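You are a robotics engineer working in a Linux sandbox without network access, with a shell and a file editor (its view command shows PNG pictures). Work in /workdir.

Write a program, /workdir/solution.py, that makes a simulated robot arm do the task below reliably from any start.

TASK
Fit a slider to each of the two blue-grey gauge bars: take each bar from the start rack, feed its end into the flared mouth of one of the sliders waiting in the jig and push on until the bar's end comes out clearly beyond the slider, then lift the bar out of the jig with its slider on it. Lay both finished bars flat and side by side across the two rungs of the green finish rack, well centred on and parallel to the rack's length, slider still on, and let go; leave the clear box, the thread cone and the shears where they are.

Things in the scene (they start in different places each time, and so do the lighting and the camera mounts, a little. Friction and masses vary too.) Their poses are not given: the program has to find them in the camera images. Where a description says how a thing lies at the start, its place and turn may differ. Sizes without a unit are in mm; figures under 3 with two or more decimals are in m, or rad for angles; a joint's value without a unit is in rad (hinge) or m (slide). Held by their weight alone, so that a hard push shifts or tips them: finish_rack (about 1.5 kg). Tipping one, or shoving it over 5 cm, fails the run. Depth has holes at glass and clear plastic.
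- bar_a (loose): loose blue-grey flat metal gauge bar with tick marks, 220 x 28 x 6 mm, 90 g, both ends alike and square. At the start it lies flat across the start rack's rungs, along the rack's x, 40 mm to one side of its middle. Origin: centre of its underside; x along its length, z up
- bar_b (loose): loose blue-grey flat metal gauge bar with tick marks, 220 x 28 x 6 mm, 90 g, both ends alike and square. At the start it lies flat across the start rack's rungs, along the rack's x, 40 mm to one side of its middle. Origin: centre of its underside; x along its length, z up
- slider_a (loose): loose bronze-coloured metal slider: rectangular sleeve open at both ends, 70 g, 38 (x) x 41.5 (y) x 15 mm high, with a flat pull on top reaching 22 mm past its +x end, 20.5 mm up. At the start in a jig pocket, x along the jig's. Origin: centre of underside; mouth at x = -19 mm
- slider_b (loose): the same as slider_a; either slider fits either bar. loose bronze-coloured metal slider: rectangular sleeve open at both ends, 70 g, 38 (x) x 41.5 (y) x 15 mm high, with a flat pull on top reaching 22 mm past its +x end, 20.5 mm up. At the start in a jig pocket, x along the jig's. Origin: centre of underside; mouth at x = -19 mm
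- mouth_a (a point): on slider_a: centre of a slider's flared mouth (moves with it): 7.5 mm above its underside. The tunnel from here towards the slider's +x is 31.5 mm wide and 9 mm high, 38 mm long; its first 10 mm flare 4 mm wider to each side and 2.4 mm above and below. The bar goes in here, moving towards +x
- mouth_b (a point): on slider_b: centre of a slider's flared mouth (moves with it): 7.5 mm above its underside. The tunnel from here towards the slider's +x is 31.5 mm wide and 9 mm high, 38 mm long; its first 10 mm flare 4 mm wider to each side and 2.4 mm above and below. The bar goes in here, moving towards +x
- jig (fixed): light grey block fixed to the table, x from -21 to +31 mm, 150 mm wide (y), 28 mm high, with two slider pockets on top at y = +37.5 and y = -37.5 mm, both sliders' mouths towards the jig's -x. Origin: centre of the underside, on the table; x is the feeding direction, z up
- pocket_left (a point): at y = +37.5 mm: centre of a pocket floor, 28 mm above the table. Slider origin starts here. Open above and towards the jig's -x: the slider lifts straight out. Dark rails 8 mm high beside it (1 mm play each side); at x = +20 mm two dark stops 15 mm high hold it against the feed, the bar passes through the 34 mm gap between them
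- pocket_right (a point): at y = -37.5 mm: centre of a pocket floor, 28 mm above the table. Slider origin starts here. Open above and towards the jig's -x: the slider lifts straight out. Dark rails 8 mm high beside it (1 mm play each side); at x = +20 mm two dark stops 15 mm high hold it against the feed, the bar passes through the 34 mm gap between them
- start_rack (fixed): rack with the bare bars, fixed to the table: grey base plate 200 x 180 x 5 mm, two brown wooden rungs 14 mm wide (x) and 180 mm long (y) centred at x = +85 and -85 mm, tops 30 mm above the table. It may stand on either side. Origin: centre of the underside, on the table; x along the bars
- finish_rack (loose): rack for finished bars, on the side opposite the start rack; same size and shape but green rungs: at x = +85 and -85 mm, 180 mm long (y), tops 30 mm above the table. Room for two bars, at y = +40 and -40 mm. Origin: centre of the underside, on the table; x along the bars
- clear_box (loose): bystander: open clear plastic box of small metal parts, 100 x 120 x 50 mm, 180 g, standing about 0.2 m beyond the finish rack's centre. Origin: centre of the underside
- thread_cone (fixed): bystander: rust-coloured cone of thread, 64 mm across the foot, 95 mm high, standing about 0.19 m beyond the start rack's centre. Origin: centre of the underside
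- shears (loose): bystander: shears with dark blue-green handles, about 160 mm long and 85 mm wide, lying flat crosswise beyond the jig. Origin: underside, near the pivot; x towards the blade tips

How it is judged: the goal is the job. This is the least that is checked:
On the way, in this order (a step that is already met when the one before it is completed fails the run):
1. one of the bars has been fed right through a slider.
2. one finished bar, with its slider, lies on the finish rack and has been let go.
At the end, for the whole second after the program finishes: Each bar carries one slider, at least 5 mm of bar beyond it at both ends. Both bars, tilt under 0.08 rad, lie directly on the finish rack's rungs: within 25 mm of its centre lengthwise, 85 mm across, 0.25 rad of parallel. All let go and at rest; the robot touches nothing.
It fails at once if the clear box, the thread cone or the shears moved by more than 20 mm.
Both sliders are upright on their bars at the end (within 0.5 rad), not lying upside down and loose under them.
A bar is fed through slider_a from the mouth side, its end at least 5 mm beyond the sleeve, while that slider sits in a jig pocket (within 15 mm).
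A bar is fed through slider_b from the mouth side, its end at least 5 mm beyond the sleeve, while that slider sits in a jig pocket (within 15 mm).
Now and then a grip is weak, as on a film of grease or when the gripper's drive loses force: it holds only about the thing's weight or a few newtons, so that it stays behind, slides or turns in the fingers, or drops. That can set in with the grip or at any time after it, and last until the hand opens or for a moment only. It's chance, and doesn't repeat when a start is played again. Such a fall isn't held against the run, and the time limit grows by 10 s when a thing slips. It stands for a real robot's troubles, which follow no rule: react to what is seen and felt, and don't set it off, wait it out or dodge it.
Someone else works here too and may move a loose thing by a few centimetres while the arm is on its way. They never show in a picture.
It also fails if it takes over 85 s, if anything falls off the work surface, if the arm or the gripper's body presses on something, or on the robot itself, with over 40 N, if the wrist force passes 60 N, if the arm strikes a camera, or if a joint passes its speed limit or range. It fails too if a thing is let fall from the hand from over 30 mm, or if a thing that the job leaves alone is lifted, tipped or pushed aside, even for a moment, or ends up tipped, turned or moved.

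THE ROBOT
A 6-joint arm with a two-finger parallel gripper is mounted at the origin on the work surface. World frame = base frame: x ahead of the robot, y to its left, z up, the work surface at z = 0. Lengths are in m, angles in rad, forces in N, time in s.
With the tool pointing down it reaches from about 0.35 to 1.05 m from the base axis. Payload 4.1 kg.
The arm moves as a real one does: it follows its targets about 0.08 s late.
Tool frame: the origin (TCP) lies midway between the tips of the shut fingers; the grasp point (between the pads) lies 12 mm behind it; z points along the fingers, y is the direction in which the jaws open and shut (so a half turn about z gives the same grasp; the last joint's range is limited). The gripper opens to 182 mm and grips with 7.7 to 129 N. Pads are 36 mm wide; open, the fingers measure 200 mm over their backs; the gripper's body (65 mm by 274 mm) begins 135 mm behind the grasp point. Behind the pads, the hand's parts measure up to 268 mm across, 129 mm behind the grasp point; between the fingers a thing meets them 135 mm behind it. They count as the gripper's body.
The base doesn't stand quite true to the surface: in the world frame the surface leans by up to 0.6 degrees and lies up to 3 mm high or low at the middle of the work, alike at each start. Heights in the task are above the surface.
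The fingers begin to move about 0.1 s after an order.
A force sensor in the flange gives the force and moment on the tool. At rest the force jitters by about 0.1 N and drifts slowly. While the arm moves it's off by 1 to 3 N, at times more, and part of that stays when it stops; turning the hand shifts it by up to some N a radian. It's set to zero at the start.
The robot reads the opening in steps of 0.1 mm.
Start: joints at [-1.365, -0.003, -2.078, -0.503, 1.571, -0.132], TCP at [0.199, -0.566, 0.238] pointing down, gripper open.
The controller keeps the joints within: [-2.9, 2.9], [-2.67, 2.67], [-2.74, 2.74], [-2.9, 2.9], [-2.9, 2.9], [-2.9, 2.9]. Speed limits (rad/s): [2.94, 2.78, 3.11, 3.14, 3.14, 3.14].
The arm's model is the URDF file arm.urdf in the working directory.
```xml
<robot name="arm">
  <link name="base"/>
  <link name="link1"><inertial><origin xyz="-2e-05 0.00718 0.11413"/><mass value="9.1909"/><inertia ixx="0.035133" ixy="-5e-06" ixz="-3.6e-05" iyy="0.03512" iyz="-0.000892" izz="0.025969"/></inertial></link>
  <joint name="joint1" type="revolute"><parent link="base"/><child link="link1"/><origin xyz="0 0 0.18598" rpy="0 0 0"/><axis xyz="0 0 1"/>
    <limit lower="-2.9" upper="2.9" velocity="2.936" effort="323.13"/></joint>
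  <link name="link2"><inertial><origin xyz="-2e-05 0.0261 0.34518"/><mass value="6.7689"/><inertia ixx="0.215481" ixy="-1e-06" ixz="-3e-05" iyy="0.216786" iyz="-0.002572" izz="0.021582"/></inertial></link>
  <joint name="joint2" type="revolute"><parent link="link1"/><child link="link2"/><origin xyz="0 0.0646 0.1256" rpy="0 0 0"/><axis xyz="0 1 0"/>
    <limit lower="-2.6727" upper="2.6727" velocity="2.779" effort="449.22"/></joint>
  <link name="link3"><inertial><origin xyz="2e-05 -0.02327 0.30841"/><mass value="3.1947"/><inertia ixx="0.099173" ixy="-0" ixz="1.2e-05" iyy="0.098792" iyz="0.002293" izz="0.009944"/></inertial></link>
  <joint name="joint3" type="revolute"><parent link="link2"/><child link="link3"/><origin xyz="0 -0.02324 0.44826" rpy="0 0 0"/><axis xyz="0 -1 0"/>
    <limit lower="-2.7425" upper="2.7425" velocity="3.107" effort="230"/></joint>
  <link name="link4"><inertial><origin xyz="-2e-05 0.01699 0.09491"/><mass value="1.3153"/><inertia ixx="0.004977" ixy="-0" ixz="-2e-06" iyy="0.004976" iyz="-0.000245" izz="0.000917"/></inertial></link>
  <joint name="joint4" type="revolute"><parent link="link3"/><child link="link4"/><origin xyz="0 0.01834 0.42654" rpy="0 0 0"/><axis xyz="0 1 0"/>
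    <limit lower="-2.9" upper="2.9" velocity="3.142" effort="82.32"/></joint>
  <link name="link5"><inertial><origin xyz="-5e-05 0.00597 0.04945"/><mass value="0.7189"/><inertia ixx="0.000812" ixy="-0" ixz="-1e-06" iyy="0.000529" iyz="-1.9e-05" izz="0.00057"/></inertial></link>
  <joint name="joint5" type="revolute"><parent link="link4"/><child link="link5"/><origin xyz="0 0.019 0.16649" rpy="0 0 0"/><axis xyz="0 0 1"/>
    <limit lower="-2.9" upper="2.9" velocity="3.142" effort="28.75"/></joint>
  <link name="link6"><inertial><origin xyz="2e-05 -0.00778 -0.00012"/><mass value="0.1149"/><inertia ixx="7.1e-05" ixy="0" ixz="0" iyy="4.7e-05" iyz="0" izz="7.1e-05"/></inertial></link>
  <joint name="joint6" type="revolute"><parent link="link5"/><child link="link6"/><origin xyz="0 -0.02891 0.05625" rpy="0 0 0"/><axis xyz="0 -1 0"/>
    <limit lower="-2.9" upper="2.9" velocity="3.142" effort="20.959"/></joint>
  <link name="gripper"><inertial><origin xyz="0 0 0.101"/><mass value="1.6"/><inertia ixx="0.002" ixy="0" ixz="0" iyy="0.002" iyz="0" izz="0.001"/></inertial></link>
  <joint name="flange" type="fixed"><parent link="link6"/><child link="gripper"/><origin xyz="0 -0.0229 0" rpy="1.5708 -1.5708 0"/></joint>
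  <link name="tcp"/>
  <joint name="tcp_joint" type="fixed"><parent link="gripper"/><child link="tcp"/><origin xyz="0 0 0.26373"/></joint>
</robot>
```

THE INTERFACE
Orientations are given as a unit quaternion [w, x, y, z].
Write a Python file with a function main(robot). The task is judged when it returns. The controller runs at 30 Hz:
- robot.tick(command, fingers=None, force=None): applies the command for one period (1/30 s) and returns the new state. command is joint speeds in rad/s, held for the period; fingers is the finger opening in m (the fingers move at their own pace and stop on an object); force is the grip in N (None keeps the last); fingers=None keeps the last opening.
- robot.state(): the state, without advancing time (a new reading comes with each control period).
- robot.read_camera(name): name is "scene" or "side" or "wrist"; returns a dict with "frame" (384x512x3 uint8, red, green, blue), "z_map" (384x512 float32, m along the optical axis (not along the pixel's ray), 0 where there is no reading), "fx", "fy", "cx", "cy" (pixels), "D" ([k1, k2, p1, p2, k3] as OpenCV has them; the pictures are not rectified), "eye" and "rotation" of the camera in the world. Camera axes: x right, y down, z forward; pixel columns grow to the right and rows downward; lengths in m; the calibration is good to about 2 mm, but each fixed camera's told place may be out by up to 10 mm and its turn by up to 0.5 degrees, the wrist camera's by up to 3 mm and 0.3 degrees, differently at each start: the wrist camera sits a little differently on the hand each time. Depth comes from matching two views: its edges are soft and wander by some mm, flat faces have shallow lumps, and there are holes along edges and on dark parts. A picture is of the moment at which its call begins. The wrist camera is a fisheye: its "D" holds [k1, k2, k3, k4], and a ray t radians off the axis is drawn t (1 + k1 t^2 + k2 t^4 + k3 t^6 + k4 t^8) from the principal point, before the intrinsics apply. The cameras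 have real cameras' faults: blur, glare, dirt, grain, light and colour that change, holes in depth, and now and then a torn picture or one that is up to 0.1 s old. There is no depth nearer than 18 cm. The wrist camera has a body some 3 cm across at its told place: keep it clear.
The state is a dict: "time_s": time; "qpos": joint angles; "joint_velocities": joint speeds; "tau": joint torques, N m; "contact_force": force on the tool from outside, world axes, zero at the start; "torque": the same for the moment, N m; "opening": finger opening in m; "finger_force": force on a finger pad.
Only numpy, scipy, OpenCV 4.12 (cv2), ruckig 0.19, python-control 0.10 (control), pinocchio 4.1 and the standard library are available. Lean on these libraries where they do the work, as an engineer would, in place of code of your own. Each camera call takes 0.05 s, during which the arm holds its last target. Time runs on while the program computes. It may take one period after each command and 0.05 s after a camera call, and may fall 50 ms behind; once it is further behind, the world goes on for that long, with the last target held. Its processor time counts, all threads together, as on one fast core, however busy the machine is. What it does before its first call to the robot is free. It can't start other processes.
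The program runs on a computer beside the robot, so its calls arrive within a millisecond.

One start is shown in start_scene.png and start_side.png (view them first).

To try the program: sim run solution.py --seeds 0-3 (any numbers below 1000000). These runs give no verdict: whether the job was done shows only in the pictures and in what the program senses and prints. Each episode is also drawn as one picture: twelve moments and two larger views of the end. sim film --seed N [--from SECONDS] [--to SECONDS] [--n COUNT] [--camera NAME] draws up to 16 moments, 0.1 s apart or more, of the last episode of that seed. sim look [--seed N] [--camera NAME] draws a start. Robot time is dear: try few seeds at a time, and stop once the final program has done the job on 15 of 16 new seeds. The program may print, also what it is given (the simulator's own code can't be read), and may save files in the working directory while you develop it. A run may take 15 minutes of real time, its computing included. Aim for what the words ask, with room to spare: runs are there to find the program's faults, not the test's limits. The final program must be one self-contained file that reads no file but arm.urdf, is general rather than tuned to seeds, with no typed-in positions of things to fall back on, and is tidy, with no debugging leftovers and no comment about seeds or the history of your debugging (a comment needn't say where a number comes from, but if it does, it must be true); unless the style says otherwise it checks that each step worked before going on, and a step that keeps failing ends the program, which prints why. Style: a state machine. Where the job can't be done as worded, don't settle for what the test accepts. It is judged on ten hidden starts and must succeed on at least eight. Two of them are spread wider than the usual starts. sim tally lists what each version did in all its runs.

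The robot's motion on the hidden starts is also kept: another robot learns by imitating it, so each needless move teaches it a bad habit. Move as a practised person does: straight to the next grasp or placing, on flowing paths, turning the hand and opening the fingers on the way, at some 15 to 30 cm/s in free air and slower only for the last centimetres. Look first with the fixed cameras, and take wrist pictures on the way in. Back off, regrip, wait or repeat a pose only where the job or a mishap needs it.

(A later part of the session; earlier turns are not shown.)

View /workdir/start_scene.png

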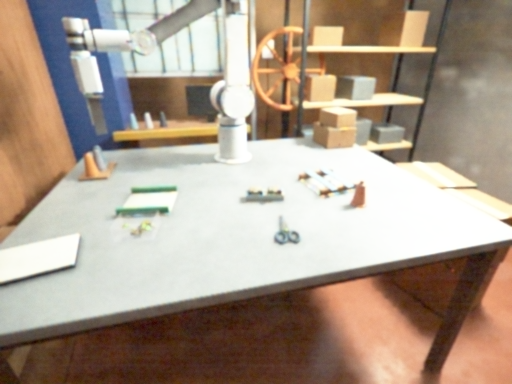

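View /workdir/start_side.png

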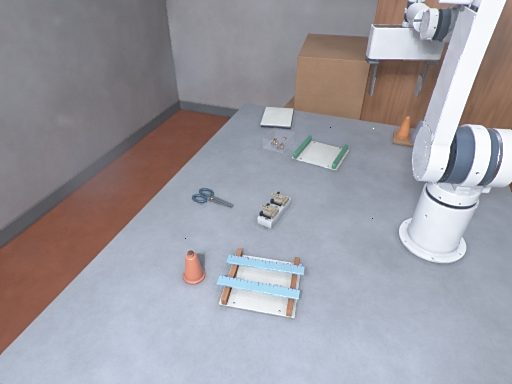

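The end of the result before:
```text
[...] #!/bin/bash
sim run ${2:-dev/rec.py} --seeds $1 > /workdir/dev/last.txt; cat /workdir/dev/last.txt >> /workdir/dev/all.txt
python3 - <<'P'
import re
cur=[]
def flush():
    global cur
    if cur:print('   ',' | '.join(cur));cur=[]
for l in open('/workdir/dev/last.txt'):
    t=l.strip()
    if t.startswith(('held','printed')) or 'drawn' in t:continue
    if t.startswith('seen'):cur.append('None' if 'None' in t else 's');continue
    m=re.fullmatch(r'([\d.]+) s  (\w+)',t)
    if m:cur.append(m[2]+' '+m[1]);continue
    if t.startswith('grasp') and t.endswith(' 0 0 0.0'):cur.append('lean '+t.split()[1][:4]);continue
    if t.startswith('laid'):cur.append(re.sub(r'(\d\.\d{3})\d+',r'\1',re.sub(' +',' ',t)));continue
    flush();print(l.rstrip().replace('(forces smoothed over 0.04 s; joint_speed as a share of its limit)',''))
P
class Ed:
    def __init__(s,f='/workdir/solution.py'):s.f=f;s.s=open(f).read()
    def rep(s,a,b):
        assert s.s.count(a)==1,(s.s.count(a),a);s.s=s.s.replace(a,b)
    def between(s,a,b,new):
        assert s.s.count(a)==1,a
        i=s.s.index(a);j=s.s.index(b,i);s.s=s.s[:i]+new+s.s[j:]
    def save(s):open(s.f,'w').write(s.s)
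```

```bash
cd /workdir && cp solution.py dev/solution_dbg.py && cat > dev/e_final.py <<'EOF'
import sys;sys.path.insert(0,'dev')
from ed import Ed
e=Ed()
e.rep('''                print("   held", np.round(coords(self.held.pose) * 1000, 1), self.held.slider)\n''','')
e.rep('''            print("   seen", None if seen is None else np.round(coords(seen) * 1000, 1))\n''','')
e.rep('''        print("   laid", np.round(np.array([x, y, z, yaw, pitch]) * 1000, 1), bar.slider)\n''','')
e.rep('''        print("   grasp", lean, along, aside, raised)\n''','')
e.rep('''a state machine (class Job) takes each bar through pick, feed, place and inspect.''','''a state machine (class Job) takes each bar through pick, align, push, place and inspect.''')
e.rep('''SLIDER_LIMIT = RUNG_X - RUNG_WIDTH / 2 - SLEEVE_LENGTH / 2
ENTRY = (BAR_LENGTH + SLEEVE_LENGTH) / 2 + 0.022    # the same distance before the feed
''','''SLIDER_LIMIT = RUNG_X - RUNG_WIDTH / 2 - SLEEVE_LENGTH / 2      # any further ahead, it would sit on a rung
ENTRY = (BAR_LENGTH + SLEEVE_LENGTH) / 2 + 0.022                # slider's centre ahead of the bar's before the feed
''')
e.rep('''    The gains and frictions were fitted to logged joint torques.''','''    The constants describe the drives: fitted to logged torques, except joint 5's, which are estimates.''')
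e.rep('''    """A step went wrong; `then` names the state that puts it right (None: nothing does)."""''','''    """A step went wrong; `then` names the state that puts it right ("again": the same one; None: none can)."""''')
e.rep('''        rays = undistort(pixels.reshape(-1, 1, 2), self.matrix, self.distortion)
''','''        rays = undistort(pixels.reshape(-1, 1, 2), self.matrix, self.distortion)
''')
e.rep('''        self.height = cv2.transform(self.points, np.array([[-self.table[0], -self.table[1], 1, -self.table[2]]]))
''','''        self.height = cv2.transform(self.points, np.array([[-self.table[0], -self.table[1], 1, -self.table[2]]]))
''')
e.rep('''    pose, found = fit_outline(picture, picture.tint, top * frame(max(front, xs[-5]) - BAR_LENGTH / 2, 0, -BAR_THICKNESS / 2),
                              BAR_OUTLINE, (0.007, 0.004, 0.0025))
''','''    pose = top * frame(max(front, xs[-5]) - BAR_LENGTH / 2, 0, -BAR_THICKNESS / 2)
    pose, found = fit_outline(picture, picture.tint, pose, BAR_OUTLINE, (0.007, 0.004, 0.0025))
''')
e.rep('''    cells = to_world(picture.level(x, y, RUNG_TOP, yaw), grid(np.arange(0, 0.17, 0.002), np.arange(-0.18, 0.18, 0.002)))
''','''    far_half = grid(np.arange(0, 0.17, 0.002), np.arange(-0.18, 0.18, 0.002))
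    cells = to_world(picture.level(x, y, RUNG_TOP, yaw), far_half)
''')
e.between('''    shapes = {
        "start"''','''    for name, (view, least, shape)''','''    bars = [(0, y, BAR_LENGTH, BAR_WIDTH, 0.5) for y in (SLOT_Y, -SLOT_Y)]
    rungs = [(x, 0, RUNG_WIDTH, RUNG_LENGTH, 0.5) for x in (RUNG_X, -RUNG_X)]
    shapes = {"start": (blue, 0.25, bars + [(0, 0, 0.25, 0.13, -0.5)]),
              "finish": (green, 0.4, rungs + [(0, 0, 0.22, 0.22, -0.5)]),
              "jig": (raised, 0.5, [(0.005, 0, 0.052, 0.15, 1.6), (0.005, 0, 0.09, 0.19, -1.35)])}
''')
e.rep('''        self.jig_measured = False
''','''        self.jig_measured = False   # the wrist camera has seen both sliders and so the jig's turn
''')
e.rep('''        self.grasp = None
        self.held = None''','''        self.grasp = None           # how the bar is to be taken
        self.held = None''')
e.rep('''        self.start = self.finish = self.jig = None
''','''        self.start = self.finish = self.jig = None      # poses, at the height of a bar's centre
''')
e.rep('''        if len(bars) == 2 or (bars and apart(bars[0].pose, self.other.pose) < min(0.05, apart(bars[0].pose, expected))):
            self.note_other(bars.pop())
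''','''        only_other = bars and apart(bars[0].pose, self.other.pose) < min(0.05, apart(bars[0].pose, expected))
        if len(bars) == 2 or only_other:
            self.note_other(bars.pop())
''')
e.rep('''        return (bar.slider is not None and bar.upright and abs(x + bar.slider) < SLIDER_LIMIT + 0.005 and abs(x) < 0.016
                and abs(y) < 0.075 and abs(z) < 0.004 and abs(wrap(yaw, np.pi)) < 0.12 and abs(pitch) < 0.03)
''','''        slider_on = bar.slider is not None and bar.upright and abs(x + bar.slider) < SLIDER_LIMIT + 0.005
        centred = abs(x) < 0.016 and abs(y) < 0.075 and abs(wrap(yaw, np.pi)) < 0.12
        return slider_on and centred and abs(z) < 0.004 and abs(pitch) < 0.03
''')
e.rep('''        pocket = pose.actInv(self.lane(0))
        x, y, z, yaw, _ = coords(pocket)
        return 0 < x < (BAR_LENGTH + SLEEVE_LENGTH) / 2 + 0.004 and abs(y) < 0.007 and abs(z) < 0.012 and abs(yaw) < 0.15
''','''        x, y, z, yaw, _ = coords(pose.actInv(self.lane(0)))
        in_line = abs(y) < 0.007 and abs(z) < 0.012 and abs(yaw) < 0.15
        return in_line and 0 < x < (BAR_LENGTH + SLEEVE_LENGTH) / 2 + 0.004
''')
e.rep('''                under = np.sort(z[(np.abs(x) < PAD_WIDTH / 2 + 0.003) & (np.abs(y) < OPENING / 2 + FINGER_THICKNESS + 0.003)])
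''','''                footprint = (np.abs(x) < PAD_WIDTH / 2 + 0.003) & (np.abs(y) < OPENING / 2 + FINGER_THICKNESS + 0.003)
                under = np.sort(z[footprint])
''')
e.rep('''    def in_lane(self, behind):
''','''    def in_lane(self, behind):
        """The hand's pose that puts the held bar there."""
''')
e.rep('''    def behind_slider(self):
''','''    def behind_slider(self):
        """How far the held bar's centre is behind the slider's."""
''')
e.rep('''    def reaches(self, hand, margin=0.08):
''','''    def reaches(self, hand, margin=0.08):
        """Whether the arm can take this hand pose with its joints that far from their limits."""
''')
e.rep('''KINEMATICS = Kinematics()


def main(robot):
    Job(robot, KINEMATICS).run()''','''def main(robot):
    Job(robot, Kinematics()).run()''')
e.save()
EOF
python3 dev/e_final.py; grep -rn "KINEMATICS" dev/*.py | grep -v -e solution_dbg -e e_final | head; awk 'length>120{print FILENAME": "FNR": "length}' solution.py; grep -n "print" solution.py; python3 -m pyflakes solution.py 2>&1 | head; cat dev/rec.py
```

```text
dev/col.py:9:        cam=cam or S.Camera(d);H=S.KINEMATICS.hand(d['state']['qpos']);pic=S.Picture(cam,d,(H*S.frame(.06)).translation,.26);k,w,bare,c=cool(pic,d)
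dev/d1.py:5:    cam=S.Camera(d);H=S.KINEMATICS.hand(d['state']['qpos']);pic=S.Picture(cam,d,(H*S.frame(.06)).translation,.3)
dev/rec.py:16:    r=Rec(robot);r.hook=hook;r.job=S.Job(r,S.KINEMATICS)
dev/show.py:18:    L=[l for l in o['log'] if t0<=l[2]['time_s']<=t1];t=np.array([l[2]['time_s'] for l in L]);X=np.array([l[0] for l in L]);A=np.array([S.coords(S.KINEMATICS.hand(l[2]['qpos'])) for l in L])
dev/t2.py:7:        cam=cam or S.Camera(d);H=S.KINEMATICS.hand(d['state']['qpos']);t=time.time();pic=S.Picture(cam,d,(H*S.frame(.06)).translation,.26)
dev/t3.py:7:        cam=cam or S.Camera(d);H=S.KINEMATICS.hand(d['state']['qpos']);t=time.time();pic=S.Picture(cam,d,(H*S.frame(.06)).translation,.26)
dev/t4.py:8:        cam=cam or S.Camera(d);H=S.KINEMATICS.hand(d['state']['qpos']);t=time.time();pic=S.Picture(cam,d,(H*S.frame(.06)).translation,.26);held=abs(d['state']['opening']-.028)<.002
dev/v1_solution.py:782:KINEMATICS = Kinematics()
dev/v1_solution.py:786:    Job(robot, KINEMATICS).run()
680:        print(f"{self.robot.state()['time_s']:5.1f} s  {text}")
1073:                footprint = (np.abs(x) < PAD_WIDTH / 2 + 0.003) & (np.abs(y) < OPENING / 2 + FINGER_THICKNESS + 0.003)
1074:                under = np.sort(z[footprint])
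import sys,pickle,time,os,traceback,numpy as np
sys.path.insert(0,'/workdir');os.chdir('/workdir')
import solution as S
class Rec:
    def __init__(s,r):s.r=r;s.log=[];s.pics=[];s.job=None;s.hook=None
    def state(s):return s.r.state()
    def tick(s,c,fingers=None,force=None):
        if s.hook:fingers,force=s.hook(s,fingers,force)
        st=s.r.tick(c,fingers=fingers,force=force);a=s.job.arm;s.log.append((a.position,a.q,st,np.array(c)));return st
    def read_camera(s,n):
        st=s.r.state();d=s.r.read_camera(n);j=s.job;f=sys._getframe();names=[]
        while f:names.append(f.f_code.co_name);f=f.f_back
        cp=lambda p:None if p is None else S.coords(p)
        s.pics.append(dict(d,frame=d['frame'][:250 if n=='wrist' else 999].copy(),z_map=(d['z_map'][:250 if n=='wrist' else 999]*1e4).clip(0,65000).astype('u2'),name=n,state=st,tag=names[names.index('run')-1],jig=cp(j.jig),finish=cp(j.finish),pocket=j.pocket,finished=j.finished,bar=None if j.bar is None else (cp(j.bar.pose),j.bar.slider)));return d
def go(robot,hook=None):
    r=Rec(robot);r.hook=hook;r.job=S.Job(r,S.KINEMATICS)
    try:r.job.run()
    except Exception:traceback.print_exc(file=sys.stdout)
    finally:
        key='%d'%(r.pics[0]['eye'][2]*1e5);print('key',key)
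        pickle.dump(dict(log=r.log,pics=r.pics[:70]),open('/workdir/data/r_%s.pkl'%key,'wb'))
def main(robot):go(robot)
```

```bash
cd /workdir && sed -i 's/^import solution as S$/import solution as S;S.KINEMATICS=S.Kinematics()/' dev/rec.py && grep -ln "S.KINEMATICS" dev/*.py | xargs grep -n "import" | grep -i solution; time sim run solution.py --seeds 100-103 | tee dev/final1.txt
```

```text
dev/rec.py:3:import solution as S;S.KINEMATICS=S.Kinematics()
dev/show.py:4:import solution as S
seed 100: ran (26.33 s, 0.25 s of it while the program computed)
  peaks (forces smoothed over 0.04 s; joint_speed as a share of its limit): {'wrist_N': 3.74, 'joint_speed': 0.34}
  printed:
      0.0 s  survey
      0.3 s  pick
      5.4 s  align
      7.4 s  push
      9.6 s  place
     12.4 s  inspect
     12.7 s  pick
     17.3 s  align
     19.2 s  push
     21.4 s  place
     24.1 s  inspect
     25.0 s  done: both bars lie on the finish rack with their sliders on
seed 101: ran (26.8 s, 0.25 s of it while the program computed)
  peaks (forces smoothed over 0.04 s; joint_speed as a share of its limit): {'wrist_N': 5.04, 'joint_speed': 0.18}
  printed:
      0.0 s  survey
      0.3 s  pick
      4.1 s  align
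      6.3 s  push
      8.5 s  place
     11.3 s  inspect
     11.6 s  pick
     16.5 s  align
     18.7 s  push
     20.9 s  place
     24.6 s  inspect
     25.5 s  done: both bars lie on the finish rack with their sliders on
seed 102: ran (25.3 s, 0.25 s of it while the program computed)
  peaks (forces smoothed over 0.04 s; joint_speed as a share of its limit): {'wrist_N': 3.59, 'joint_speed': 0.33}
  printed:
      0.0 s  survey
      0.3 s  pick
      5.4 s  align
      7.7 s  push
      9.9 s  place
     12.1 s  inspect
     12.4 s  pick
     16.5 s  align
     18.9 s  push
     21.1 s  place
     23.1 s  inspect
     24.0 s  done: both bars lie on the finish rack with their sliders on
seed 103: ran (25.05 s, 0.27 s of it while the program computed)
  peaks (forces smoothed over 0.04 s; joint_speed as a share of its limit): {'wrist_N': 4.46, 'joint_speed': 0.39}
  printed:
      0.0 s  survey
      0.3 s  pick
      3.8 s  align
      5.8 s  push
      8.0 s  place
     10.8 s  inspect
     11.1 s  pick
     15.7 s  align
     18.0 s  push
     20.2 s  place
     22.9 s  inspect
     23.8 s  done: both bars lie on the finish rack with their sliders on
seed 100 drawn, picture: /workdir/pics/film_56_100.png
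seed 101 drawn, picture: /workdir/pics/film_56_101.png
seed 102 drawn, picture: /workdir/pics/film_56_102.png
seed 103 drawn, picture: /workdir/pics/film_56_103.png
4 run

real	0m44.675s
user	0m0.032s
sys	0m0.016s
```

View /workdir/pics/film_56_100.png

View /workdir/pics/film_56_101.png

View /workdir/pics/film_56_102.png

View /workdir/pics/film_56_103.png

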